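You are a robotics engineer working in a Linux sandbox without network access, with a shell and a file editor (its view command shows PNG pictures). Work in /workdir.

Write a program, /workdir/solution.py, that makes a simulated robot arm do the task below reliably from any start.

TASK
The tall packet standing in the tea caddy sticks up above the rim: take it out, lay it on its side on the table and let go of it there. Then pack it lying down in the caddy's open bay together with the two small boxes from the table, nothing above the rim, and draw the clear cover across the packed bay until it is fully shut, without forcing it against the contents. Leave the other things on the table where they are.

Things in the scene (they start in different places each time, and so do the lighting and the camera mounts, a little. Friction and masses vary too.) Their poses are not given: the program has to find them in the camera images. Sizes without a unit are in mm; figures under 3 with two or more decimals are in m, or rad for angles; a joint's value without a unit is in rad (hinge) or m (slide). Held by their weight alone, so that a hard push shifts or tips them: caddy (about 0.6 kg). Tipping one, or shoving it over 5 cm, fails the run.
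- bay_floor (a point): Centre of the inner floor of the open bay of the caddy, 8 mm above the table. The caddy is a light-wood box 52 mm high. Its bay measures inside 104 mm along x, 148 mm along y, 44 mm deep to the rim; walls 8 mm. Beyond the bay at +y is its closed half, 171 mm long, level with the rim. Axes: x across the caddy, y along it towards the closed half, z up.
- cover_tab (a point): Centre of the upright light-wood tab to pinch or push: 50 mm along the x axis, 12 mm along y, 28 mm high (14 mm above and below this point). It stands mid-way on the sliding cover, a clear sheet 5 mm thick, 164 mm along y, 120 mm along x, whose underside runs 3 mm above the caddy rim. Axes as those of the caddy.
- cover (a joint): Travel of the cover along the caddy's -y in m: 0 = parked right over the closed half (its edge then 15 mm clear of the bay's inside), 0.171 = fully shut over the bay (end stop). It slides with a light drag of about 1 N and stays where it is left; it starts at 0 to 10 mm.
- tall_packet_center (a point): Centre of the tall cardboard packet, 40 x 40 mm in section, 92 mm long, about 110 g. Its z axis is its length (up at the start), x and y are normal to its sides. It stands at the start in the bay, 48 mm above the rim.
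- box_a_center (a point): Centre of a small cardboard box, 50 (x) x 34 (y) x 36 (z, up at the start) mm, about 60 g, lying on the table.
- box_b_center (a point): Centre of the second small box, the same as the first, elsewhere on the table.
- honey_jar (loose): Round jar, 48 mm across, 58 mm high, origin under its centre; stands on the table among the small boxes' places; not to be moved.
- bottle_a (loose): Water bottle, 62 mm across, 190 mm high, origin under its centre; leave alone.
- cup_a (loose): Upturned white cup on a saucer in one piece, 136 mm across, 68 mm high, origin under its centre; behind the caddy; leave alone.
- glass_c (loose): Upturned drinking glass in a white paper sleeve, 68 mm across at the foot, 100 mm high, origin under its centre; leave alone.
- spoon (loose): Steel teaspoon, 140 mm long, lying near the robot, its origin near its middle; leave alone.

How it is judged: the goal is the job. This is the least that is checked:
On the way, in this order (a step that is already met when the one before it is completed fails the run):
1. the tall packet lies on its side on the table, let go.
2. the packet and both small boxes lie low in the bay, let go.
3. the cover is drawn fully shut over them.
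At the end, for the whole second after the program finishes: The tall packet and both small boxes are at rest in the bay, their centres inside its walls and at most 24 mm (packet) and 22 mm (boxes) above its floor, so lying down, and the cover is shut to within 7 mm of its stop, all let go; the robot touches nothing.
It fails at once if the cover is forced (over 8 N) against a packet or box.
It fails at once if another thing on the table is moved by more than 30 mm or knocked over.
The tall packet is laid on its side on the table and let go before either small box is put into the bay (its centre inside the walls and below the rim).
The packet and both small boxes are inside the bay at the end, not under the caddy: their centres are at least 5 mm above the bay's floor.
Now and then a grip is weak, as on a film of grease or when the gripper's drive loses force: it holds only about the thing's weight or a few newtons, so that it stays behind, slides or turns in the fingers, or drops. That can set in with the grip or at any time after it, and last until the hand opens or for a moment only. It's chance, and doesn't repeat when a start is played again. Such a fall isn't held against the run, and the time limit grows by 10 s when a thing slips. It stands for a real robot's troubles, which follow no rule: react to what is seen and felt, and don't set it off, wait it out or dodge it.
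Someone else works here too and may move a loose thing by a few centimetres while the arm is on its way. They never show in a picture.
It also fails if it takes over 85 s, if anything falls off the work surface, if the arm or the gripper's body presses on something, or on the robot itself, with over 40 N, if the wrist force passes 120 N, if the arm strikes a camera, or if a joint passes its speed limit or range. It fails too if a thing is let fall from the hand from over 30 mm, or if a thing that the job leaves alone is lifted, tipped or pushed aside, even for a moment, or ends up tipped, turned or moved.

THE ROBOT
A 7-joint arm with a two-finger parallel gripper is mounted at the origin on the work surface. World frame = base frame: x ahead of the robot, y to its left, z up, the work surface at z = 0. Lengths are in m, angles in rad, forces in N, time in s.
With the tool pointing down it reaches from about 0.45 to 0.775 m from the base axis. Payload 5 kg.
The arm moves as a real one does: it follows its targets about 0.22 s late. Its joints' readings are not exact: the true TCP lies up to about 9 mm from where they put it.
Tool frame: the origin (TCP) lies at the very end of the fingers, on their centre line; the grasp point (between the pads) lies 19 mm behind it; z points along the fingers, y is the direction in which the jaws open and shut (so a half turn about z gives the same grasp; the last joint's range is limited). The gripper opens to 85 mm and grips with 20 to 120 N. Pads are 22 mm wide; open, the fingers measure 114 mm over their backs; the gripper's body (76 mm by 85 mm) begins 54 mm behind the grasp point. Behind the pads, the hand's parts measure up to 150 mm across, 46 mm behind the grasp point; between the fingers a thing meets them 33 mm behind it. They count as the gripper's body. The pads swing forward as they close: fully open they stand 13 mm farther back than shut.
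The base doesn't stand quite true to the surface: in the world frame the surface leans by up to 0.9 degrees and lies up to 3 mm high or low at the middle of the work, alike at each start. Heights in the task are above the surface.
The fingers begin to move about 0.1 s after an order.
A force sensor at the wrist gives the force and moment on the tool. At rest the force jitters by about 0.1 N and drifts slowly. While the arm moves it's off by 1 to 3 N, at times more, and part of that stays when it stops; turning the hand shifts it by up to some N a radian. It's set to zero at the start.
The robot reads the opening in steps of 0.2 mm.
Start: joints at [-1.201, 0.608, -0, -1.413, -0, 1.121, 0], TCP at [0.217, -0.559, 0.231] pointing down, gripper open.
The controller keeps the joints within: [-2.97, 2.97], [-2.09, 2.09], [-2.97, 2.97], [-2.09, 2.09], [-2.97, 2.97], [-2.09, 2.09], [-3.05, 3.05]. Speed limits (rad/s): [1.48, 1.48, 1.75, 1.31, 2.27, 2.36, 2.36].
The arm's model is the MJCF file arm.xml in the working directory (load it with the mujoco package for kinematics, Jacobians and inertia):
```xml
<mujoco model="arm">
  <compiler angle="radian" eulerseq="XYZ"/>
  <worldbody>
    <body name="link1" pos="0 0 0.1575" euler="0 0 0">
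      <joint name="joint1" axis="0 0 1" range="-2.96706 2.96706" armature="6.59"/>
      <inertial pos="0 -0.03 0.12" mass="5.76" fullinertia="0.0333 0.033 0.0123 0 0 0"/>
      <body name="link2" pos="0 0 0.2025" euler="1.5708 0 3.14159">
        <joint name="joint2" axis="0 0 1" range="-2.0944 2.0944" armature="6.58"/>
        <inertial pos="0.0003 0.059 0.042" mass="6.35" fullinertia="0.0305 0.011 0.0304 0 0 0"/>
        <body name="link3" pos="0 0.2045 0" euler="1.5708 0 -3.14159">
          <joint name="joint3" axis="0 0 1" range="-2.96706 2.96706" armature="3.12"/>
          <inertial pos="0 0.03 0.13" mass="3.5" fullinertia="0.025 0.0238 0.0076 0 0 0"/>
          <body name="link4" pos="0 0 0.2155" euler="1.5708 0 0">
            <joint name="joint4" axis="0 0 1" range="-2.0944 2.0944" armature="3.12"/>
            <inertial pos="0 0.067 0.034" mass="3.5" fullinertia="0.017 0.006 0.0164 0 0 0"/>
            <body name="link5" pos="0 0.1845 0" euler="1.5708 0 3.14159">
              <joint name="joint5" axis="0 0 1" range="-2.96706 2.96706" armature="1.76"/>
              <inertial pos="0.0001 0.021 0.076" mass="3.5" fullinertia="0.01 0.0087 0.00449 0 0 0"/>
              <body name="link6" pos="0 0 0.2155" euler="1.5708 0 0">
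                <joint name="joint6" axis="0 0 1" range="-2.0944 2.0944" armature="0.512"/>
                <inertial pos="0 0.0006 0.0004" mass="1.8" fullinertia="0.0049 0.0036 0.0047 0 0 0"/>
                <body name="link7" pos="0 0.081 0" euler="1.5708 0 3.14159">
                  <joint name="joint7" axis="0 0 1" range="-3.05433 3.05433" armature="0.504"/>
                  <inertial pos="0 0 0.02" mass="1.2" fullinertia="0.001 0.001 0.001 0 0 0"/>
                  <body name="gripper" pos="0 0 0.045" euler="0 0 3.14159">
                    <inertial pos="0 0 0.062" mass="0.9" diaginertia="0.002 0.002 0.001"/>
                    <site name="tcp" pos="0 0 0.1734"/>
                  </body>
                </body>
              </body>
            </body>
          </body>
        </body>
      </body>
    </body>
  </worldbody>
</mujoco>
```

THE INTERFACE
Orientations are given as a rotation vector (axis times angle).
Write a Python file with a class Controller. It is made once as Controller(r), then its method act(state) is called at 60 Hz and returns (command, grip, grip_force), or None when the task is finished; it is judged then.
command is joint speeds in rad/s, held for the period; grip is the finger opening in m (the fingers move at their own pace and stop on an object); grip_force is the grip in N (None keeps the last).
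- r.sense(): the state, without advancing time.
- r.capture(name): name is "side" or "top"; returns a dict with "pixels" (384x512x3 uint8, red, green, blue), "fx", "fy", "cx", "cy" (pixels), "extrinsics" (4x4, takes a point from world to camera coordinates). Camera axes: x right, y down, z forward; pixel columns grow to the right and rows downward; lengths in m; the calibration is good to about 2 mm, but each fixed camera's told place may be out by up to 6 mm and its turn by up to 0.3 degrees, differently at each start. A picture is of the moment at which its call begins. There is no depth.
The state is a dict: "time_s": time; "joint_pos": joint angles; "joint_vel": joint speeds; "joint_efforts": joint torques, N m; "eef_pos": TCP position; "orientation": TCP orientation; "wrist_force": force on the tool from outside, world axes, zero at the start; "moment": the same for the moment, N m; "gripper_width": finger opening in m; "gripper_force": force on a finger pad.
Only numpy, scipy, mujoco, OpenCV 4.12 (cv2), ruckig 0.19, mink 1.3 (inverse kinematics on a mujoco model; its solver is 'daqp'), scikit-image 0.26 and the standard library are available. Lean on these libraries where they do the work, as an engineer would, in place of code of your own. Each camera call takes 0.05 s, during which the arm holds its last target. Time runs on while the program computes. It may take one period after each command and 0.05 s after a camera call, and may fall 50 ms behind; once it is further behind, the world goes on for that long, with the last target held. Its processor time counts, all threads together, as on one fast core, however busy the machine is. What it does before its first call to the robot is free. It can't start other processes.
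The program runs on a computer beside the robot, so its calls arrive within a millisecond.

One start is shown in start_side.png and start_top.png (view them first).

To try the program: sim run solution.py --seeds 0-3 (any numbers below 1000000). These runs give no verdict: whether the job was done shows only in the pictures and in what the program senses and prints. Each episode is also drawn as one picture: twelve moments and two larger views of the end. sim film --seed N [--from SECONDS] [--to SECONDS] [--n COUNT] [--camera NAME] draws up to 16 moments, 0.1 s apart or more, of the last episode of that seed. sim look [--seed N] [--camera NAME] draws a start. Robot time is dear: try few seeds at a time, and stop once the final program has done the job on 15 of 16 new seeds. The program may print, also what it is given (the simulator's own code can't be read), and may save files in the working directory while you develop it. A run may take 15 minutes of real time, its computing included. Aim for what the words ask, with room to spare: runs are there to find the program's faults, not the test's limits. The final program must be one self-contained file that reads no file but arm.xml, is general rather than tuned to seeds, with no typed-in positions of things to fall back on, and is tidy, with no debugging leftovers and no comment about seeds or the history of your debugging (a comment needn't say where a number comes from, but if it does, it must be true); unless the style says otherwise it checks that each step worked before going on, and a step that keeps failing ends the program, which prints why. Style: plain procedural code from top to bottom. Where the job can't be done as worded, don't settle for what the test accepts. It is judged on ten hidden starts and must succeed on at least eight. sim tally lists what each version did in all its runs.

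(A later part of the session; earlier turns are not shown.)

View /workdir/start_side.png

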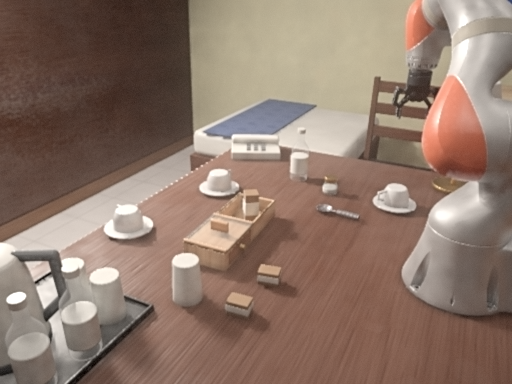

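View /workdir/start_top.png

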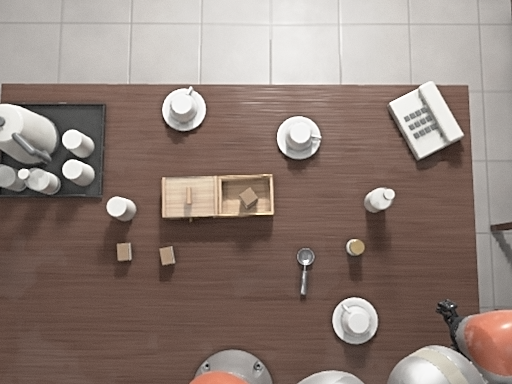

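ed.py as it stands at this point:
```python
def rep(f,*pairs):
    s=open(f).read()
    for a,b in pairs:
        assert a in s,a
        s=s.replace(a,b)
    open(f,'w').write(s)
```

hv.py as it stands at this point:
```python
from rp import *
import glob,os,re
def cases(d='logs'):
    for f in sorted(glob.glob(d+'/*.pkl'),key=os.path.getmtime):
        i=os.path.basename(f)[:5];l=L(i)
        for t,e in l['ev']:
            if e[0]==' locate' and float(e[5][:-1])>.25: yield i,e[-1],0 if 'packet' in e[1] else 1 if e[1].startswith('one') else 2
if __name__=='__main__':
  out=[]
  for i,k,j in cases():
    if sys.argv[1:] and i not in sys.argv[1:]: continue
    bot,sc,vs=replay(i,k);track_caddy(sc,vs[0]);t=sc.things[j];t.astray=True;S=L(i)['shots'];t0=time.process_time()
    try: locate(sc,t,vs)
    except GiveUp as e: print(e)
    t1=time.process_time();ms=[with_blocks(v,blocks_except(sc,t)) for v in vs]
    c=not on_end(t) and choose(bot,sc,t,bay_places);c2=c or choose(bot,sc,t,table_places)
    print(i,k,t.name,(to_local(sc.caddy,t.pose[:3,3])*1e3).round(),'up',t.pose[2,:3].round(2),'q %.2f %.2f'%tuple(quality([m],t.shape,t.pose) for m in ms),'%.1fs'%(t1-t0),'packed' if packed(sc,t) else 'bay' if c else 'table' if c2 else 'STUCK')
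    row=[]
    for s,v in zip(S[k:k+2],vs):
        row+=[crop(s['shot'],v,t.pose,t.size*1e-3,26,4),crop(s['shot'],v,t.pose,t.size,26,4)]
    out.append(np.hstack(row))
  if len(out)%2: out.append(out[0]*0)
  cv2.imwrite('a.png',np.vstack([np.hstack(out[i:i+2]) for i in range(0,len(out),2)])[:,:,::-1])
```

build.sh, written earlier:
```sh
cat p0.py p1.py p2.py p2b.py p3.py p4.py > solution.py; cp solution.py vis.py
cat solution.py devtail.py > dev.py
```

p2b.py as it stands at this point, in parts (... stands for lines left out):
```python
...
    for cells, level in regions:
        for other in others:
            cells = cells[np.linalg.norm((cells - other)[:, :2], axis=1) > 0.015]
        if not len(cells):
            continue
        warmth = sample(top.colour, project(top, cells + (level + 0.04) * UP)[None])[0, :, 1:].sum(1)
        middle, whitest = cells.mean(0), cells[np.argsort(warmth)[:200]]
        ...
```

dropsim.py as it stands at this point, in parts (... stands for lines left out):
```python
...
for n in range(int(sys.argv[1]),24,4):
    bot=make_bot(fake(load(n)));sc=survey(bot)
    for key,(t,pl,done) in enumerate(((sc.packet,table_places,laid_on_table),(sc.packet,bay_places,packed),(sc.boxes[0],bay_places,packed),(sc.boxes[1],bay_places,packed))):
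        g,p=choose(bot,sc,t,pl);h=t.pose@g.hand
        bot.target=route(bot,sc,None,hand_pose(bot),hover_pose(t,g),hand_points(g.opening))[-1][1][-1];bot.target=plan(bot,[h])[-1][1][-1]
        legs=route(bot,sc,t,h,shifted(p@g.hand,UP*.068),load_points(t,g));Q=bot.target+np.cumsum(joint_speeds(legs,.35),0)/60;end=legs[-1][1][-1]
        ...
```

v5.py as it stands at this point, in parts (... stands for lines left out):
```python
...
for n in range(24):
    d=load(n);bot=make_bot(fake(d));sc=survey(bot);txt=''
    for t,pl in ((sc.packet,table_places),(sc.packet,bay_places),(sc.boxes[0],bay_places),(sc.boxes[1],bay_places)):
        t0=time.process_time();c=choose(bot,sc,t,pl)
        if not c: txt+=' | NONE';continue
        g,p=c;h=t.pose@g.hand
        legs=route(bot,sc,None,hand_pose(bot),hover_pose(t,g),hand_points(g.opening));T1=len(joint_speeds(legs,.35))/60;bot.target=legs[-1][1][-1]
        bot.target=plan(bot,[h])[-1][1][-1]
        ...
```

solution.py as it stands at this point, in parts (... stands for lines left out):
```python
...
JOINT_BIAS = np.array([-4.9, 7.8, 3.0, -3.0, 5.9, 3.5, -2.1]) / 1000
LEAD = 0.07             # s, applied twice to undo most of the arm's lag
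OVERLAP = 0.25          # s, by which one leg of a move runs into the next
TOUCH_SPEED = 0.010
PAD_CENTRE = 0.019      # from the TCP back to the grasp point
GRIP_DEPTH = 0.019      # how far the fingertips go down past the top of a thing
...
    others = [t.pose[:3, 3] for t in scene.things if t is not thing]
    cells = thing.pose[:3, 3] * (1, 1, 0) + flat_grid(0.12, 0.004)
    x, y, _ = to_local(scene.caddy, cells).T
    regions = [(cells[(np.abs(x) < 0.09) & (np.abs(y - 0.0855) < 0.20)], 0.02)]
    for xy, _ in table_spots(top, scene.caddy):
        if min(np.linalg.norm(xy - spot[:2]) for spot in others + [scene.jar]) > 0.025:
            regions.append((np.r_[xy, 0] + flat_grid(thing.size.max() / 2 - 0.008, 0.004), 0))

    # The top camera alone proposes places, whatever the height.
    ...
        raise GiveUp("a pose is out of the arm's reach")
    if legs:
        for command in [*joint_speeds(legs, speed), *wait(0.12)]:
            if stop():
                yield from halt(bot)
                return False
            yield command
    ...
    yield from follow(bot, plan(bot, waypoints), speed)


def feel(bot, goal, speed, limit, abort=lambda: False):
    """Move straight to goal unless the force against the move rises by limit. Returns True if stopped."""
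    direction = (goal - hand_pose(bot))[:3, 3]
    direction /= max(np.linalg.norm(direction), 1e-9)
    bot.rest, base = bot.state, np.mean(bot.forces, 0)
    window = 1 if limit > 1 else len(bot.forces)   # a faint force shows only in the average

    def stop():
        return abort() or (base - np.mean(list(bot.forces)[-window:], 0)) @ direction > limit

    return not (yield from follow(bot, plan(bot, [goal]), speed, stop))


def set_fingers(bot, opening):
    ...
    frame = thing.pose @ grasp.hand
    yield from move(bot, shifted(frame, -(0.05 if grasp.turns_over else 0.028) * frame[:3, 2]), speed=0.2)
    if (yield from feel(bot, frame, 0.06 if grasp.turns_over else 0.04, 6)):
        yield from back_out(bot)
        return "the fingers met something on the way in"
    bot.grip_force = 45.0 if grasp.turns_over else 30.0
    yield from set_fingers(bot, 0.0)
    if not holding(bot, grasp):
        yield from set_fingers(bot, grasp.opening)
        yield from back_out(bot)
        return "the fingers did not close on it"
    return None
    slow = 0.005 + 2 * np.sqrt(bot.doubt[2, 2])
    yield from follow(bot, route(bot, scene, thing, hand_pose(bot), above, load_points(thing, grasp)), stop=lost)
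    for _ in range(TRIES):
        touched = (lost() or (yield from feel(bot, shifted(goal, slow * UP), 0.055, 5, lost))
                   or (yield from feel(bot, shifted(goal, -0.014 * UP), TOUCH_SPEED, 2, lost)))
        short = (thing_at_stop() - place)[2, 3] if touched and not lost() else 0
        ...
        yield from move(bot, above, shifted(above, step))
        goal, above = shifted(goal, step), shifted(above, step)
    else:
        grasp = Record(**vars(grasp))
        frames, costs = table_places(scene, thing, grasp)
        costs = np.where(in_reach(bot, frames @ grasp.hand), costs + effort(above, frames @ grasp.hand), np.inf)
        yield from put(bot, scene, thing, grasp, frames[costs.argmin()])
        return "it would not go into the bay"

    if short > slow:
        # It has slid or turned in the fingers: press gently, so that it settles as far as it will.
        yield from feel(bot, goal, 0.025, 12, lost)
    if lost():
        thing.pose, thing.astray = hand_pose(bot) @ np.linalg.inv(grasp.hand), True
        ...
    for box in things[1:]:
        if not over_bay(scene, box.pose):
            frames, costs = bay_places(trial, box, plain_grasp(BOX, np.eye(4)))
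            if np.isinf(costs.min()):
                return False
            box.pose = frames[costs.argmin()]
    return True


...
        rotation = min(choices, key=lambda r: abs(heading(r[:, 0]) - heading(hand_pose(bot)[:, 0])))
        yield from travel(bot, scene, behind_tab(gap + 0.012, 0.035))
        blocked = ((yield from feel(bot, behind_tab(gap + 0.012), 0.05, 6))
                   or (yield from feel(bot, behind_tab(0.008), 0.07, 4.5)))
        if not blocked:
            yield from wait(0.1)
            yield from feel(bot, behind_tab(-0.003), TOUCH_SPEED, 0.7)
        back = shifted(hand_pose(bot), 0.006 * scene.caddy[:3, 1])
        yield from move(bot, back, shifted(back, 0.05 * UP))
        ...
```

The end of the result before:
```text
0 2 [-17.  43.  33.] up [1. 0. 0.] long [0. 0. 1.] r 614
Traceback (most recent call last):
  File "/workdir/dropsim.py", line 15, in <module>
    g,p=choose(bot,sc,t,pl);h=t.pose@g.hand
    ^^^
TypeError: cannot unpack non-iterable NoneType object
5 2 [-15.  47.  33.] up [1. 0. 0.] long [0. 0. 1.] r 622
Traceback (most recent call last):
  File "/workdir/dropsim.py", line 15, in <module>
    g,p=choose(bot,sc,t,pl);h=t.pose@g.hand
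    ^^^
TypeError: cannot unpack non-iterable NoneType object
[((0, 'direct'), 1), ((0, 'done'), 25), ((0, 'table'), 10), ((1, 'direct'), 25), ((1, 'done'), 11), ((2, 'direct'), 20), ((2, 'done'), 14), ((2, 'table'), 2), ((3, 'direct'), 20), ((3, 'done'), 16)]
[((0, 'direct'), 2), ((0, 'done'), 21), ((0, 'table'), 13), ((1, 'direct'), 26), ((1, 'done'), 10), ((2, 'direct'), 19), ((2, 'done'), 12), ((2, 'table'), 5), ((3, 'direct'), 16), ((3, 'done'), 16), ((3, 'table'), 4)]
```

```bash
cd /workdir; python - <<'E'
from ed import rep
rep('p3.py',("            if stop():\n                yield from halt(bot)\n","            if stop():\n"),
("def feel(bot, goal, speed, limit, abort=lambda: False):","def feel(bot, goal, speed, limit, abort=lambda: False, smooth=False):"),
("    window = 1 if limit > 1 else len(bot.forces)   # a faint force shows only in the average\n",""),
("        return abort() or (base - np.mean(list(bot.forces)[-window:], 0)) @ direction > limit\n","        force = np.mean(bot.forces, 0) if smooth else bot.forces[-1]\n        return abort() or (base - force) @ direction > limit\n"),
("    return not (yield from follow(bot, plan(bot, [goal]), speed, stop))\n","    if (yield from follow(bot, plan(bot, [goal]), speed, stop)):\n        return False\n    yield from halt(bot)\n    return True\n"))
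rep('p0.py',("TOUCH_SPEED = 0.010","TOUCH_SPEED = 0.008"))
rep('p4.py',("0.07, 4.5)))","0.065, 3, smooth=True)))"),("TOUCH_SPEED, 0.7)","TOUCH_SPEED, 0.7, smooth=True)"),
("0.055, 5, lost","0.055, 4, lost"),
("    if short > slow:\n","    if slow < short < 0.052:\n"),("goal, 0.025, 12, lost","goal, 0.018, 10, lost"),
("        grasp = Record(**vars(grasp))\n",""),
("        yield from put(bot, scene, thing, grasp, frames[costs.argmin()])\n","        if np.isinf(costs.min()):\n            raise GiveUp(f\"{thing.name} will not go into the bay, and there is nowhere to put it down\")\n        yield from put(bot, scene, thing, grasp, frames[costs.argmin()])\n"),
("""        yield from back_out(bot)
        return "it slipped""","""        yield from back_out(bot)
        return "it slipped"""))
rep('p2b.py',("""    regions = [(cells[(np.abs(x) < 0.09) & (np.abs(y - 0.0855) < 0.20)], 0.02)]
    for xy, _ in table_spots(top, scene.caddy):
        if min(np.linalg.norm(xy - spot[:2]) for spot in others + [scene.jar]) > 0.025:
""","""    at_caddy = (np.abs(x) < 0.09) & (np.abs(y - 0.0855) < 0.20)
    close = np.linalg.norm((cells - thing.pose[:3, 3])[:, :2], axis=1) < 0.045
    regions = [(cells[at_caddy], 0.02), (cells[close & ~at_caddy], 0)]
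    for xy, _ in table_spots(top, scene.caddy):
        if min(np.linalg.norm(xy - spot[:2]) for spot in others + [scene.jar, thing.pose[:, 3]]) > 0.025:
"""),("        if not len(cells):\n","        cells = cells[np.linalg.norm(cells[:, :2] - scene.jar, axis=1) > 0.032]\n        if not len(cells):\n"))
rep('dropsim.py',("        g,p=choose(bot,sc,t,pl);h=","        c=choose(bot,sc,t,pl)\n        if not c: print(n,key,'no direct; via table:',bool(choose(bot,sc,t,table_places)));break\n        g,p=c;h="),("Q)-2,6)","Q)-2,3)"))
E
sh build.sh; export OMP_NUM_THREADS=1 OPENBLAS_NUM_THREADS=1; for k in 0 1 2 3; do python dropsim.py $k > ds$k.txt 2>&1 & done; wait; cat ds?.txt;  python hv.py | awk '{print $NF}' | sort | uniq -c; cat solution.py
```

```text
12 0 [20. 15. 28.] up [0. 1. 0.] long [0.22 0.98 0.  ] r 609
20 1 no direct; via table: True
[((0, 'STUCK'), 1), ((0, 'direct'), 1), ((0, 'done'), 11), ((0, 'table'), 5), ((1, 'direct'), 10), ((1, 'done'), 5), ((2, 'direct'), 6), ((2, 'done'), 8), ((2, 'table'), 1), ((3, 'direct'), 8), ((3, 'done'), 7)]
5 0 [  1. -52.  28.] up [-0.  1. -0.] long [ 1. -0. -0.] r 620
9 1 no direct; via table: True
[((0, 'STUCK'), 1), ((0, 'direct'), 1), ((0, 'done'), 12), ((0, 'table'), 4), ((1, 'direct'), 7), ((1, 'done'), 8), ((2, 'direct'), 9), ((2, 'done'), 6), ((3, 'direct'), 8), ((3, 'done'), 6), ((3, 'table'), 1)]
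2 0 [ -2. -37.  28.] up [-0.  1.  0.] long [0.99 0.11 0.  ] r 592
[((0, 'STUCK'), 1), ((0, 'direct'), 1), ((0, 'done'), 12), ((0, 'table'), 4), ((1, 'direct'), 15), ((1, 'done'), 3), ((2, 'direct'), 6), ((2, 'done'), 9), ((2, 'table'), 3), ((3, 'direct'), 9), ((3, 'done'), 9)]
[((0, 'direct'), 5), ((0, 'done'), 9), ((0, 'table'), 4), ((1, 'direct'), 12), ((1, 'done'), 6), ((2, 'direct'), 8), ((2, 'done'), 8), ((2, 'table'), 2), ((3, 'direct'), 10), ((3, 'done'), 6), ((3, 'table'), 2)]
     13 bay
      9 packed
      2 table
"""Pack a tea caddy: lay the tall packet down, pack it with two boxes, shut the cover.

The job is written top to bottom in do_job(). Whatever moves the arm is a
generator that yields one joint-speed command per control period.

Poses are 4x4 matrices in the frame that the top camera sees, with the table at
z = 0. The arm's own readings differ from that frame by bot.offset, which is
measured by looking at the fingers and by touching down on the table.
"""
from collections import deque
from types import SimpleNamespace as Record

import cv2
import mink
import mujoco
import numpy as np
import ruckig
from scipy.interpolate import CubicSpline
from scipy.spatial.transform import Rotation

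UP = np.array([0.0, 0.0, 1.0])
CORNERS = np.array([(x, y, z) for x in (-0.5, 0.5) for y in (-0.5, 0.5) for z in (-0.5, 0.5)])

# The things. A label is the z range of the white band round a carton.
PACKET, PACKET_LABEL = np.array([0.040, 0.040, 0.092]), (-0.023, 0.023)
BOX, BOX_LABEL = np.array([0.050, 0.034, 0.036]), (-0.009, 0.009)
FLOOR, RIM, COVER_TOP = 0.008, 0.052, 0.060
BAY_HALF = np.array([0.052, 0.074])
TAB, TAB_HEIGHT, TAB_PARKED = np.array([0.050, 0.012, 0.028]), 0.074, 0.171
CLUTTER_HEIGHTS = (0.025, 0.070, 0.190)   # spoon; jar and cups; glass and bottle

# The arm and the hand.
PERIOD = 1 / 60
SPEED_LIMITS = np.array([1.48, 1.48, 1.75, 1.31, 2.27, 2.36, 2.36])
# True joint angles less their readings, fitted to where the camera saw things land in trials.
JOINT_BIAS = np.array([-4.9, 7.8, 3.0, -3.0, 5.9, 3.5, -2.1]) / 1000
LEAD = 0.07             # s, applied twice to undo most of the arm's lag
OVERLAP = 0.25          # s, by which one leg of a move runs into the next
TOUCH_SPEED = 0.008
PAD_CENTRE = 0.019      # from the TCP back to the grasp point
GRIP_DEPTH = 0.019      # how far the fingertips go down past the top of a thing
CORNER_INSET = 0.011    # grasp point from the two faces at an edge, for turning a thing over
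FULL_OPEN = 0.085
RELEASE = 0.010         # how much wider than a thing the fingers open to let go
TRIES = 4
MOVED = "it is no longer where it was"

# Fitting models to pictures. Contrast is in log brightness per pixel.
EDGE_CONTRAST, EDGE_CHANCE, TINT_WEIGHT = 0.08, 0.25, 0.6
CELL = 0.003
MAP_XY = np.stack(np.meshgrid(np.arange(0.25, 0.85, CELL), np.arange(-0.56, 0.50, CELL), indexing="ij"), -1)


class GiveUp(Exception):
    """A step cannot be done; the message says why."""


# ---------------------------------------------------------------- geometry

def turn(yaw):
    """Rotation matrix about the vertical."""
    return Rotation.from_rotvec(yaw * UP).as_matrix()


def heading(vector):
    return np.arctan2(vector[1], vector[0])


def pose(position, rotation):
    result = np.eye(4)
    result[:3, :3], result[:3, 3] = rotation, position
    return result


def shifted(frame, shift):
    return pose(frame[:3, 3] + shift, frame[:3, :3])


def to_world(frame, points):
    return np.asarray(points) @ frame[:3, :3].T + frame[:3, 3]


def to_local(frame, points):
    return (np.asarray(points) - frame[:3, 3]) @ frame[:3, :3]


def grid(*axes):
    """All combinations of the values given for each axis, one to a row."""
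    return np.stack(np.meshgrid(*axes, indexing="ij"), -1).reshape(-1, len(axes))


def span(reach, step):
    count = int(round(reach / step))
    return step * np.arange(-count, count + 1)


def caddy_blocks(caddy, travel=0.0):
    """The caddy as solid blocks (pose, size): three walls, closed half, tab."""
    parts = [((side * 0.056, 0, RIM / 2), (0.008, 0.164, RIM)) for side in (-1, 1)]
    parts += [((0, -0.078, RIM / 2), (0.120, 0.008, RIM)),
              ((0, 0.1635, RIM / 2), (0.120, 0.179, RIM)),
              ((0, TAB_PARKED - travel, TAB_HEIGHT), TAB)]
    return [(caddy @ pose(centre, np.eye(3)), np.array(size)) for centre, size in parts]


# ---------------------------------------------------------------- shapes to fit

def make_shape(edges, patches=(), signed=False):
    """Sample points of a model.

    edges: (start, end, normal of one face, normal of the other face).
    patches: (point, face normal, is it on the white label).
    signed: the picture is brighter on the left of each edge, seen from above.
    """
    points, tangents, faces, lengths = [], [], [], []
    for start, end, *normals in edges:
        start, along = np.array(start), np.subtract(end, start)
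        length = np.linalg.norm(along)
        pieces = max(1, round(length / 0.025))
        for piece in range(pieces):
            points.append(start + np.outer(piece + np.linspace(0.14, 0.86, 4), along / pieces))
            tangents.append(along / length)
            faces.append(normals)
            lengths.append(length / pieces)
    return Record(points=np.array(points), tangents=np.array(tangents), faces=np.array(faces),
                  lengths=np.array(lengths), signed=signed,
                  spots=np.array([p[0] for p in patches]).reshape(-1, 3),
                  spot_faces=np.array([p[1] for p in patches]).reshape(-1, 3),
                  white=np.array([p[2] for p in patches], bool))


def outline(corners):
    return [(a, b, UP, UP) for a, b in zip(corners, corners[1:] + corners[:1])]


def cuboid_edges(size, centre=0.0):
    half, axes, edges = np.array(size) / 2, np.eye(3), []
    for i in range(3):
        for one, other in grid((-1, 1), (-1, 1))[:, :, None] * np.delete(axes, i, 0):
            middle = centre + half * (one + other)
            edges.append((middle - half * axes[i], middle + half * axes[i], one, other))
    return edges


def carton_shape(size, label=()):
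    """A light brown block, with a white band round its z axis if a label is given."""
    half, axes, edges, patches = size / 2, np.eye(3), cuboid_edges(size), []
    for i, side in [(i, side) for i in range(3) for side in (-1, 1)]:
        normal = side * axes[i]
        for spot in grid(*[[side * half[k]] if k == i else np.linspace(0.004 - half[k], half[k] - 0.004, round(size[k] / 0.008))
                           for k in range(3)]):
            if all(abs(spot[2] - z) > 0.003 for z in label):
                patches.append((spot, normal, sum(spot[2] > z for z in label) == 1))
        for z in label if i < 2 else ():
            middle, along = half * normal + z * UP, half * axes[1 - i]
            edges.append((middle - along, middle + along, normal, normal))
    return make_shape(edges, patches)


OUTSIDE = [(0.06, -0.082, RIM), (0.06, 0.253, RIM), (-0.06, 0.253, RIM), (-0.06, -0.082, RIM)]
INSIDE = [(-0.052, -0.074, RIM), (-0.052, 0.074, RIM), (0.052, 0.074, RIM), (0.052, -0.074, RIM)]
RIM_SHAPE = make_shape(outline(OUTSIDE) + outline(INSIDE), signed=True)
CADDY_SHAPE = make_shape(cuboid_edges((0.120, 0.335, RIM + 0.002), (0, 0.0855, RIM / 2 + 0.001)))
TAB_SHAPE = carton_shape(TAB)


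# ---------------------------------------------------------------- pictures

def make_view(shot, shift=0.0):
    """A picture with its camera (moved by shift) and the colour and gradient maps used for fitting."""
    frame = shifted(np.linalg.inv(shot["extrinsics"]), shift)
    log = np.log(cv2.GaussianBlur(shot["pixels"].astype(np.float32), (0, 0), 0.6) + 12)
    colour = cv2.transform(log, np.array([[0.3, 0.5, 0.2], [1, -1, 0], [0, 1, -1]]))
    slopes = [cv2.Sobel(colour, -1, dx, 1 - dx, scale=1 / 8) for dx in (1, 0)]
    return Record(frame=frame, focal=np.array([shot["fx"], shot["fy"]]),
                  centre=np.array([shot["cx"], shot["cy"]]), colour=colour, slopes=slopes,
                  depth=np.full(colour.shape[:2], 9, np.float32))


def project(view, points):
    """Pixel column, row and depth of world points."""
    local = to_local(view.frame, points)
    return np.concatenate([local[..., :2] / local[..., 2:] * view.focal + view.centre, local[..., 2:]], -1)


def sample(image, pixels, how=cv2.INTER_LINEAR):
    return cv2.remap(image, np.ascontiguousarray(pixels[..., :2], np.float32), None, how,
                     borderMode=cv2.BORDER_REPLICATE)


def with_blocks(view, blocks):
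    """The view with these blocks (pose, size) hiding what lies behind them."""
    depth = view.depth.copy()
    for frame, size in blocks:
        corners = project(view, to_world(frame, CORNERS * size))[:, :2]
        low, high = np.clip([corners.min(0), corners.max(0) + 1], 0, depth.shape[::-1]).astype(int)
        rows, columns = np.mgrid[low[1]:high[1], low[0]:high[0]]
        rays = np.dstack([(np.dstack([columns, rows]) - view.centre) / view.focal, np.ones(rows.shape)])
        rays = rays @ view.frame[:3, :3].T @ frame[:3, :3]
        eye, half = to_local(frame, view.frame[:3, 3]), np.copysign(size / 2, rays)
        enter, leave = ((-half - eye) / rays).max(-1), ((half - eye) / rays).min(-1)
        depth[rows, columns] = np.minimum(depth[rows, columns], np.where(enter < leave, enter, 9))
    return Record(**{**vars(view), "depth": depth})


def woodiness(red, yellow):
    """Positive on light wood and cardboard, negative on the reddish table, in light or shade."""
    return yellow - 0.7 * red


def evidence(view, shape, frame, shifts):
    """How well the picture shows the shape at frame + each shift: (score, most it could be)."""
    rotation, origin = frame[:3, :3], frame[:3, 3]
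    to_eye = (view.frame[:3, 3] - origin) @ rotation
    to_eye /= np.linalg.norm(to_eye)
    moves = (project(view, origin + shifts) - project(view, origin)).astype(np.float32)[:, None]

    def place(points):
        pixels = project(view, to_world(frame, points)).astype(np.float32) + moves
        return pixels, sample(view.depth, pixels, cv2.INTER_NEAREST) > pixels[..., 2] - 0.008

    facing = (shape.faces @ to_eye).max(1) > 0.1
    points, reach = shape.points[facing], (shape.tangents * shape.lengths[:, None])[facing]
    along = project(view, to_world(frame, points[:, 0] + reach)) - project(view, to_world(frame, points[:, 0]))
    length = np.hypot(along[:, 0], along[:, 1])
    pixels, seen = place(points.reshape(-1, 3))
    slope = 0
    for image, share in zip(view.slopes, (along[:, 1] / length, -along[:, 0] / length)):
        slope = slope + np.einsum("nepc,e->nec", sample(image, pixels).reshape(len(shifts), -1, 4, 3),
                                  (share / 4).astype(np.float32))
    contrast = slope[..., 0] if shape.signed else np.sqrt(slope ** 2 @ np.float32([1, 4, 4]))
    head_on = np.interp((shape.faces[facing] @ to_eye).max(1), (0.1, 0.5), (0, 1))
    weight = seen.reshape(len(shifts), -1, 4).all(-1) * length * head_on
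    score = ((contrast / (np.abs(contrast) + EDGE_CONTRAST) - EDGE_CHANCE) * weight).sum(1)
    most = weight.sum(1) * (1 - EDGE_CHANCE)

    slant = shape.spot_faces @ to_eye
    facing = slant > 0.3
    if facing.any():
        pixels, seen = place(shape.spots[facing])
        light, red, yellow = np.moveaxis(sample(view.colour, pixels), -1, 0)
        white, weight = shape.white[facing], seen * slant[facing] * TINT_WEIGHT
        brown = seen & ~white
        warmth = ((red + yellow) * brown).sum(1, keepdims=True) / brown.sum(1, keepdims=True).clip(1)
        match = np.where(white, (0.75 * warmth - red - yellow) / 0.05, (woodiness(red, yellow) - 0.015) / 0.03)
        normals = shape.spot_faces[facing]
        alike = ((normals @ normals.T > 0.5) & (white == white[:, None])).astype(np.float32)
        uneven = np.abs(light - (light * seen) @ alike / (seen @ alike).clip(1)) / 0.08
        score = score + ((match.clip(-1, 1) - uneven.clip(0.3, 3) + 0.3) * weight).sum(1)
        most = most + weight.sum(1)
    return np.array([score, most])


def search(views, shape, frames, shifts):
    """The best shift for each frame, as (score, pose), the best first."""
    found = []
    for frame in frames:
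        scores = sum(evidence(view, shape, frame, shifts)[0] for view in views)
        found.append((scores.max(), shifted(frame, shifts[scores.argmax()])))
    return sorted(found, key=lambda item: -item[0])


def refine(views, shape, frame, step=0.002, free=False):
    """Polish a pose on its support (or, if free, in all six degrees) by ever finer grids."""
    radius = np.linalg.norm(shape.points, axis=-1).mean()
    for size in step * np.array([1, 0.6, 0.3, 0.15]):
        shifts = grid(span(2 * size, size), span(2 * size, size), span(size * free, size))
        for axis in np.eye(3) if free else [UP]:
            spins = Rotation.from_rotvec(np.outer([-1, 0, 1], axis) * size / radius).as_matrix()
            score, frame = search(views, shape, [pose(frame[:3, 3], s @ frame[:3, :3]) for s in spins], shifts)[0]
    return score, frame


def quality(views, shape, frame):
    score, most = sum(evidence(view, shape, frame, np.zeros((1, 3))) for view in views)[:, 0]
    return score / max(most, 15)


def plan_view(view, image, height):
    """The image resampled onto the map's cells, as if everything in it lay at this height."""
    points = np.dstack([MAP_XY, np.full(MAP_XY.shape[:2], height)])
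    return sample(image, project(view, points))


def blobs(mask):
    """The (x, y) of the map cells in each connected part of the mask, the largest first."""
    count, labels = cv2.connectedComponents(mask.astype(np.uint8))
    return sorted((MAP_XY[labels == i] for i in range(1, count)), key=len, reverse=True)


# ---------------------------------------------------------------- finding things

def find_caddy(top):
    """The caddy's pose: origin on the table under the bay's centre."""
    light, red, yellow = np.moveaxis(plan_view(top, top.colour, RIM), -1, 0)
    wood = (woodiness(red, yellow) > 0.03) & (red + yellow > 0.12) & (light > np.median(light) + 0.1)
    wood = cv2.morphologyEx(wood.astype(np.uint8), cv2.MORPH_CLOSE, np.ones((3, 3)))
    centre, sides, angle = cv2.minAreaRect(blobs(wood)[0].astype(np.float32))
    yaw = np.radians(angle) + (np.pi / 2 if sides[0] > sides[1] else 0)
    guesses = [pose((*centre, 0), turn(yaw + flip + tweak)) @ pose((0, -0.0855, 0), np.eye(3))
< truncated lines 313-915 >
...ange(4) * np.pi / 2]
    spins = [spin for spin in spins if not is_packet or abs(spin[0, 2]) > 0.9]
    local = (np.array([pose(spot, np.eye(3)) for spot in spots])[:, None] @ spins).reshape(-1, 4, 4)
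    local = local[(np.abs(local[:, :2, 3]) + np.abs(local[:, :2, :3]) @ thing.size / 2 < BAY_HALF).all(1)]
    frames = scene.caddy @ local
    points = np.vstack([surface_points(thing.size), to_world(grasp.hand, hand_points(grasp.width + RELEASE))])
    gap = clearance(scene, thing, frames, points)
    x, y = np.abs(local[:, :2, 3]).T
    cost = 600 * (0.010 - gap).clip(0) + 20 * x + (100 * y if is_packet else -20 * y)
    return frames, np.where(gap > 0.002, cost, np.inf)


def route(bot, scene, thing, start, end, points, joints=None):
    """Legs from start up, across and down to end, as low as keeps the points (tool frame) clear."""
    for level in np.arange(0.07, 0.26, 0.02):
        heights = [frame[2, 3] + max(0, level - to_world(frame, points)[:, 2].min()) for frame in (start, end)]
        if thing:   # level and a little higher, in case the load sags in the fingers
            heights = [max(heights) + 0.006] * 2
        tops = [shifted(frame, UP * (z - frame[2, 3])) for frame, z in zip((start, end), heights)]
        if clearance(scene, thing, np.array(between(*tops)), points).min() > 0.015:
            return plan(bot, [*tops, end], joints)
    return None


def hover_pose(thing, grasp):
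    """Where the hand waits before it goes in: the side camera still sees the thing from there."""
    frame = thing.pose @ grasp.hand
    return shifted(frame, -0.07 * frame[:3, 2])


def choose(bot, scene, thing, places):
    """The cheapest grasp and place that are clear and within reach, or None."""
    options = []
    for grasp in grasps(thing):
        frame, hover = thing.pose @ grasp.hand, hover_pose(thing, grasp)
        lowest = to_world(frame, hand_points(grasp.width))[:, 2].min() - floor_under(scene, frame)
        if frame[2, 2] > -0.55 or lowest < 0.004 or not in_reach(bot, frame):
            continue
        for spare in (0.036, 0.026, 0.018, 0.010):
            grasp.opening = min(grasp.width + spare, FULL_OPEN)
            gap = clearance(scene, thing, np.array(between(hover, frame)), hand_points(grasp.opening)).min()
            if gap > min(spare / 2, 0.010):
                break
        if gap > 0.001:
            cost = effort(hand_pose(bot), hover) + grasp.cost + 4 * abs(frame[2, 1]) + 100 * (0.036 - spare) + 300 * max(0, 0.008 - gap)
            options.append((cost, grasp))
    best = None
    for cost, grasp in sorted(options, key=lambda option: option[0]):
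        if best and cost + 1 > best[0]:
            break
        frame, hover = thing.pose @ grasp.hand, hover_pose(thing, grasp)
        legs = route(bot, scene, None, hand_pose(bot), hover, hand_points(grasp.opening))
        inward = legs is not None and plan(bot, [frame], legs[-1][1][-1] if legs else None)
        if not inward:
            continue
        frames, costs = places(scene, thing, grasp)
        costs = np.where(in_reach(bot, frames @ grasp.hand), cost + costs + effort(frame, frames @ grasp.hand), np.inf)
        for i in np.argsort(costs)[:4]:
            if costs[i] < (best[0] if best else np.inf):
                joints = inward[-1][1][-1]
                onward = route(bot, scene, thing, frame, frames[i] @ grasp.hand, load_points(thing, grasp), joints)
                if onward:
                    best = (costs[i], grasp, frames[i])
                    break
    return best and best[1:]


def load_points(thing, grasp):
    """Points on the hand and the thing it holds, in the tool frame."""
    return np.vstack([hand_points(grasp.width), to_local(grasp.hand, surface_points(thing.size))])


# ---------------------------------------------------------------- the steps

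def travel(bot, scene, goal):
    """Take the empty hand to goal, over everything on the table."""
    yield from follow(bot, route(bot, scene, None, hand_pose(bot), goal, hand_points(bot.opening)))


def look(bot, scene, things, points=None, then=None):
    """Swing the arm aside if it hides these things (or points), and find them afresh; then is the next stop."""
    eyes = bot.eyes if points is not None or any(t.astray for t in things) else bot.eyes[:1]
    if points is None:
        points = np.vstack([t.pose[:3, 3] * (1, 1, 0) + grid(span(0.08, 0.04), span(0.08, 0.04), [0.04]) if t.astray
                            else to_world(t.pose, CORNERS * (t.size + 0.02)) for t in things])
    if hidden(bot, bot.target, points, eyes):
        station = solve_joints(bot, pose((0.46, 0, 0.15), np.diag([1, -1, -1])), np.array([0, 0.5, 0, -1.9, 0, 0.8, 0]))
        station[6] = np.clip(bot.target[6] + bot.target[4] * np.cos(bot.target[5]), -2, 2)
        now = heading(hand_pose(bot)[:, 3])
        onward = now if then is None else heading(then)
        for station[0] in sorted(span(1.2, 0.05), key=lambda a: 1.1 * abs(a - now) + abs(a - onward)):
            if not hidden(bot, station, points, eyes):
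                yield from travel(bot, scene, hand_pose(bot, station))
                break
    views = [take_view(bot, "top"), take_view(bot, "side")]
    track_caddy(scene, views[0])
    for thing in things:
        locate(scene, thing, views)
    map_clutter(scene, views[0])
    return views


def holding(bot, grasp):
    return abs(bot.state["gripper_width"] - grasp.width) < 0.006


def back_out(bot):
    frame = hand_pose(bot)
    yield from move(bot, shifted(frame, -0.06 * frame[:3, 2]))


def pick(bot, scene, thing, grasp, check):
    """Take hold of the thing. Returns what went wrong, if anything."""
    bot.opening = grasp.opening
    yield from travel(bot, scene, hover_pose(thing, grasp))
    if grasp.turns_over and bot.doubt[0, 0] > 0.003 ** 2:
        miss = sight_hand(bot, take_view(bot, "top"))
        if miss is not None:
            learn_offset(bot, -np.eye(3)[:2], miss[:2], 0.0025)
    if check and not still_there(bot, scene, thing):
        return MOVED
    frame = thing.pose @ grasp.hand
    yield from move(bot, shifted(frame, -(0.05 if grasp.turns_over else 0.028) * frame[:3, 2]), speed=0.2)
    if (yield from feel(bot, frame, 0.06 if grasp.turns_over else 0.04, 6)):
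        yield from back_out(bot)
        return "the fingers met something on the way in"
    bot.grip_force = 45.0 if grasp.turns_over else 30.0
    yield from set_fingers(bot, 0.0)
    if not holding(bot, grasp):
        thing.astray = True
        if not lies_square(scene, thing, thing.pose):
            thing.missed.append(thing.pose)
        yield from set_fingers(bot, grasp.opening)
        yield from back_out(bot)
        return "the fingers did not close on it"
    return None


def put(bot, scene, thing, grasp, place):
    """Carry the held thing to place, set it down by touch and let go. Returns what went wrong, if anything."""
    def lost():
        return not holding(bot, grasp)

    def thing_at_stop():
        return hand_pose(bot, joint_angles(bot.stopped)) @ np.linalg.inv(grasp.hand)

    goal, in_bay = place @ grasp.hand, over_bay(scene, place)
    above = shifted(goal, UP * (RIM - FLOOR + 0.024 if in_bay else 0.07 if grasp.turns_over else 0.03))
    slow = 0.005 + 2 * np.sqrt(bot.doubt[2, 2])
    yield from follow(bot, route(bot, scene, thing, hand_pose(bot), above, load_points(thing, grasp)), stop=lost)
    for _ in range(TRIES):
        touched = (lost() or (yield from feel(bot, shifted(goal, slow * UP), 0.055, 4, lost))
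                   or (yield from feel(bot, shifted(goal, -0.014 * UP), TOUCH_SPEED, 2, lost)))
        short = (thing_at_stop() - place)[2, 3] if touched and not lost() else 0
        if not in_bay or short < 0.024:
            break
        # Caught on the rim or on a neighbour: the moment tells on which side.
        away = np.cross(bot.stopped["moment"] - bot.rest["moment"], UP)
        step = 0.004 * away / np.linalg.norm(away)
        yield from move(bot, above, shifted(above, step))
        goal, above = shifted(goal, step), shifted(above, step)
    else:
        frames, costs = table_places(scene, thing, grasp)
        costs = np.where(in_reach(bot, frames @ grasp.hand), costs + effort(above, frames @ grasp.hand), np.inf)
        if np.isinf(costs.min()):
            raise GiveUp(f"{thing.name} will not go into the bay, and there is nowhere to put it down")
        yield from put(bot, scene, thing, grasp, frames[costs.argmin()])
        return "it would not go into the bay"

    if slow < short < 0.052:
        # It has slid or turned in the fingers: press gently, so that it settles as far as it will.
        yield from feel(bot, goal, 0.018, 10, lost)
    if lost():
        thing.pose, thing.astray = hand_pose(bot) @ np.linalg.inv(grasp.hand), True
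        yield from back_out(bot)
        return "it slipped out of the fingers"
    thing.pose, thing.astray = place, not touched or short > slow + 0.003
    if not thing.astray and short <= slow:
        # An error in the offset moves the hand, and also the thing along the pads when it is gripped.
        along_pads = goal[:3, :3] @ np.diag([1, 0, 1]) @ grasp.taken[:3, :3].T
        thing.landing = (along_pads - np.eye(3), thing_at_stop()[:3, 3])
    yield from set_fingers(bot, grasp.width + RELEASE)
    yield from back_out(bot)
    return None


def over_bay(scene, frame):
    return (np.abs(to_local(scene.caddy, frame[:3, 3])[:2]) < BAY_HALF).all()


def lies_flat(scene, thing):
    return not on_end(thing) and lies_square(scene, thing, thing.pose)


def laid_on_table(scene, thing):
    return not over_bay(scene, thing.pose) and lies_flat(scene, thing)


def packed(scene, thing):
    """Does the thing lie flat in the bay, leaving room for the boxes that are still outside?"""
    if not (over_bay(scene, thing.pose) and lies_flat(scene, thing)):
        return False
    things = [Record(**vars(t)) for t in scene.things]
    trial = Record(**{**vars(scene), "things": things})
    for box in things[1:]:
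        if not over_bay(scene, box.pose):
            frames, costs = bay_places(trial, box, plain_grasp(BOX, np.eye(4)))
            if np.isinf(costs.min()):
                return False
            box.pose = frames[costs.argmin()]
    return True


def shift_until(bot, scene, thing, done, places, following=()):
    """Move the thing to one of the places until the cameras show that it is done.

    If it cannot go there directly, it is first put down on free table. The
    last look also takes in the following things.
    """
    trouble, check = None, True
    for _ in range(2 * TRIES):
        if done(scene, thing):
            return
        choice = not on_end(thing) and choose(bot, scene, thing, places) or choose(bot, scene, thing, table_places)
        if not choice:
            raise GiveUp(f"there is no clear way to take {thing.name}")
        grasp, place = choice
        before, grasp.taken, thing.landing = thing.pose, thing.pose @ grasp.hand, None
        trouble = (yield from pick(bot, scene, thing, grasp, check)) or (yield from put(bot, scene, thing, grasp, place))
        if trouble:
            print(f"{thing.name.capitalize()}: {trouble}; looking again.")
        also = [] if trouble else list(following)
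        mates = [t for t in scene.things if t is not thing and over_bay(scene, t.pose) and over_bay(scene, thing.pose)]
        yield from look(bot, scene, mates + [thing] + also, then=(also or [thing])[0].pose[:3, 3])
        if thing.landing:
            effect, expected = thing.landing
            learn_offset(bot, effect, thing.pose[:3, 3] - expected, 0.0015)
        # If the side camera raised a false alarm, it would do so again.
        check = trouble != MOVED or np.linalg.norm((thing.pose - before)[:3, 3]) > 0.005
    if not done(scene, thing):
        raise GiveUp(f"{thing.name} is still not in its place: {trouble or 'it does not lie as it should'}")


def cover_gap(scene, views):
    """How far the cover is from shut, as the cameras see it."""
    tab = scene.caddy @ pose((0, TAB_PARKED / 2, TAB_HEIGHT), np.eye(3))
    for cameras, reach in ((views[1:], TAB_PARKED / 2 + 0.005), (views, 0.005)):   # from above, the rim looks much like the tab
        _, tab = search(cameras, TAB_SHAPE, [tab], np.outer(span(reach, 0.001), scene.caddy[:3, 1]))[0]
    return to_local(scene.caddy, tab[:3, 3])[1]


def shut_cover(bot, scene):
    """Push the tab along with the nearly closed fingers, the last stretch slowly and by touch."""
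    def behind_tab(gap, rise=0.0):
        return pose(to_world(scene.caddy, (0, gap + TAB[1] / 2 + 0.011, TAB_HEIGHT - 0.002 + rise)), rotation)

    gap, bot.opening = TAB_PARKED, 0.012
    for _ in range(TRIES):
        choices = [scene.caddy[:3, :3] @ turn(yaw) @ np.diag([1, -1, -1]) for yaw in (-np.pi / 2, np.pi / 2)]
        rotation = min(choices, key=lambda r: abs(heading(r[:, 0]) - heading(hand_pose(bot)[:, 0])))
        yield from travel(bot, scene, behind_tab(gap + 0.012, 0.035))
        blocked = ((yield from feel(bot, behind_tab(gap + 0.012), 0.05, 6))
                   or (yield from feel(bot, behind_tab(0.008), 0.065, 3, smooth=True)))
        if not blocked:
            yield from wait(0.1)
            yield from feel(bot, behind_tab(-0.003), TOUCH_SPEED, 0.7, smooth=True)
        back = shifted(hand_pose(bot), 0.006 * scene.caddy[:3, 1])
        yield from move(bot, back, shifted(back, 0.05 * UP))
        views = yield from look(bot, scene, [], to_world(scene.caddy, grid((-0.04, 0.06), (-0.08, 0.08), [COVER_TOP])))
        gap = cover_gap(scene, views)
        if gap < 0.004:
            return
    raise GiveUp(f"the cover will not shut, it is {1000 * gap:.0f} mm short")


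def do_job(bot):
    try:
        scene = survey(bot)
        packet, (first, second) = scene.packet, scene.boxes
        yield from shift_until(bot, scene, packet, laid_on_table, table_places)
        yield from shift_until(bot, scene, packet, packed, bay_places, [first])
        yield from shift_until(bot, scene, first, packed, bay_places, [second])
        yield from shift_until(bot, scene, second, packed, bay_places)
        for thing in scene.things:   # packing one may have upset another
            yield from shift_until(bot, scene, thing, packed, bay_places)
        yield from shut_cover(bot, scene)
        print("Done: the caddy is packed and its cover is shut.")
    except GiveUp as reason:
        print(f"Stopped: {reason}.")


class Controller:
    def __init__(self, r):
        cv2.setNumThreads(1)
        self.bot = make_bot(r)
        self.job = do_job(self.bot)

    def act(self, state):
        bot = self.bot
        bot.state = state
        bot.forces.append(state["wrist_force"])
        command = next(self.job, None)
        if command is None:
            return None
        bot.target = bot.target + command * PERIOD
        return command, bot.opening, bot.grip_force
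```

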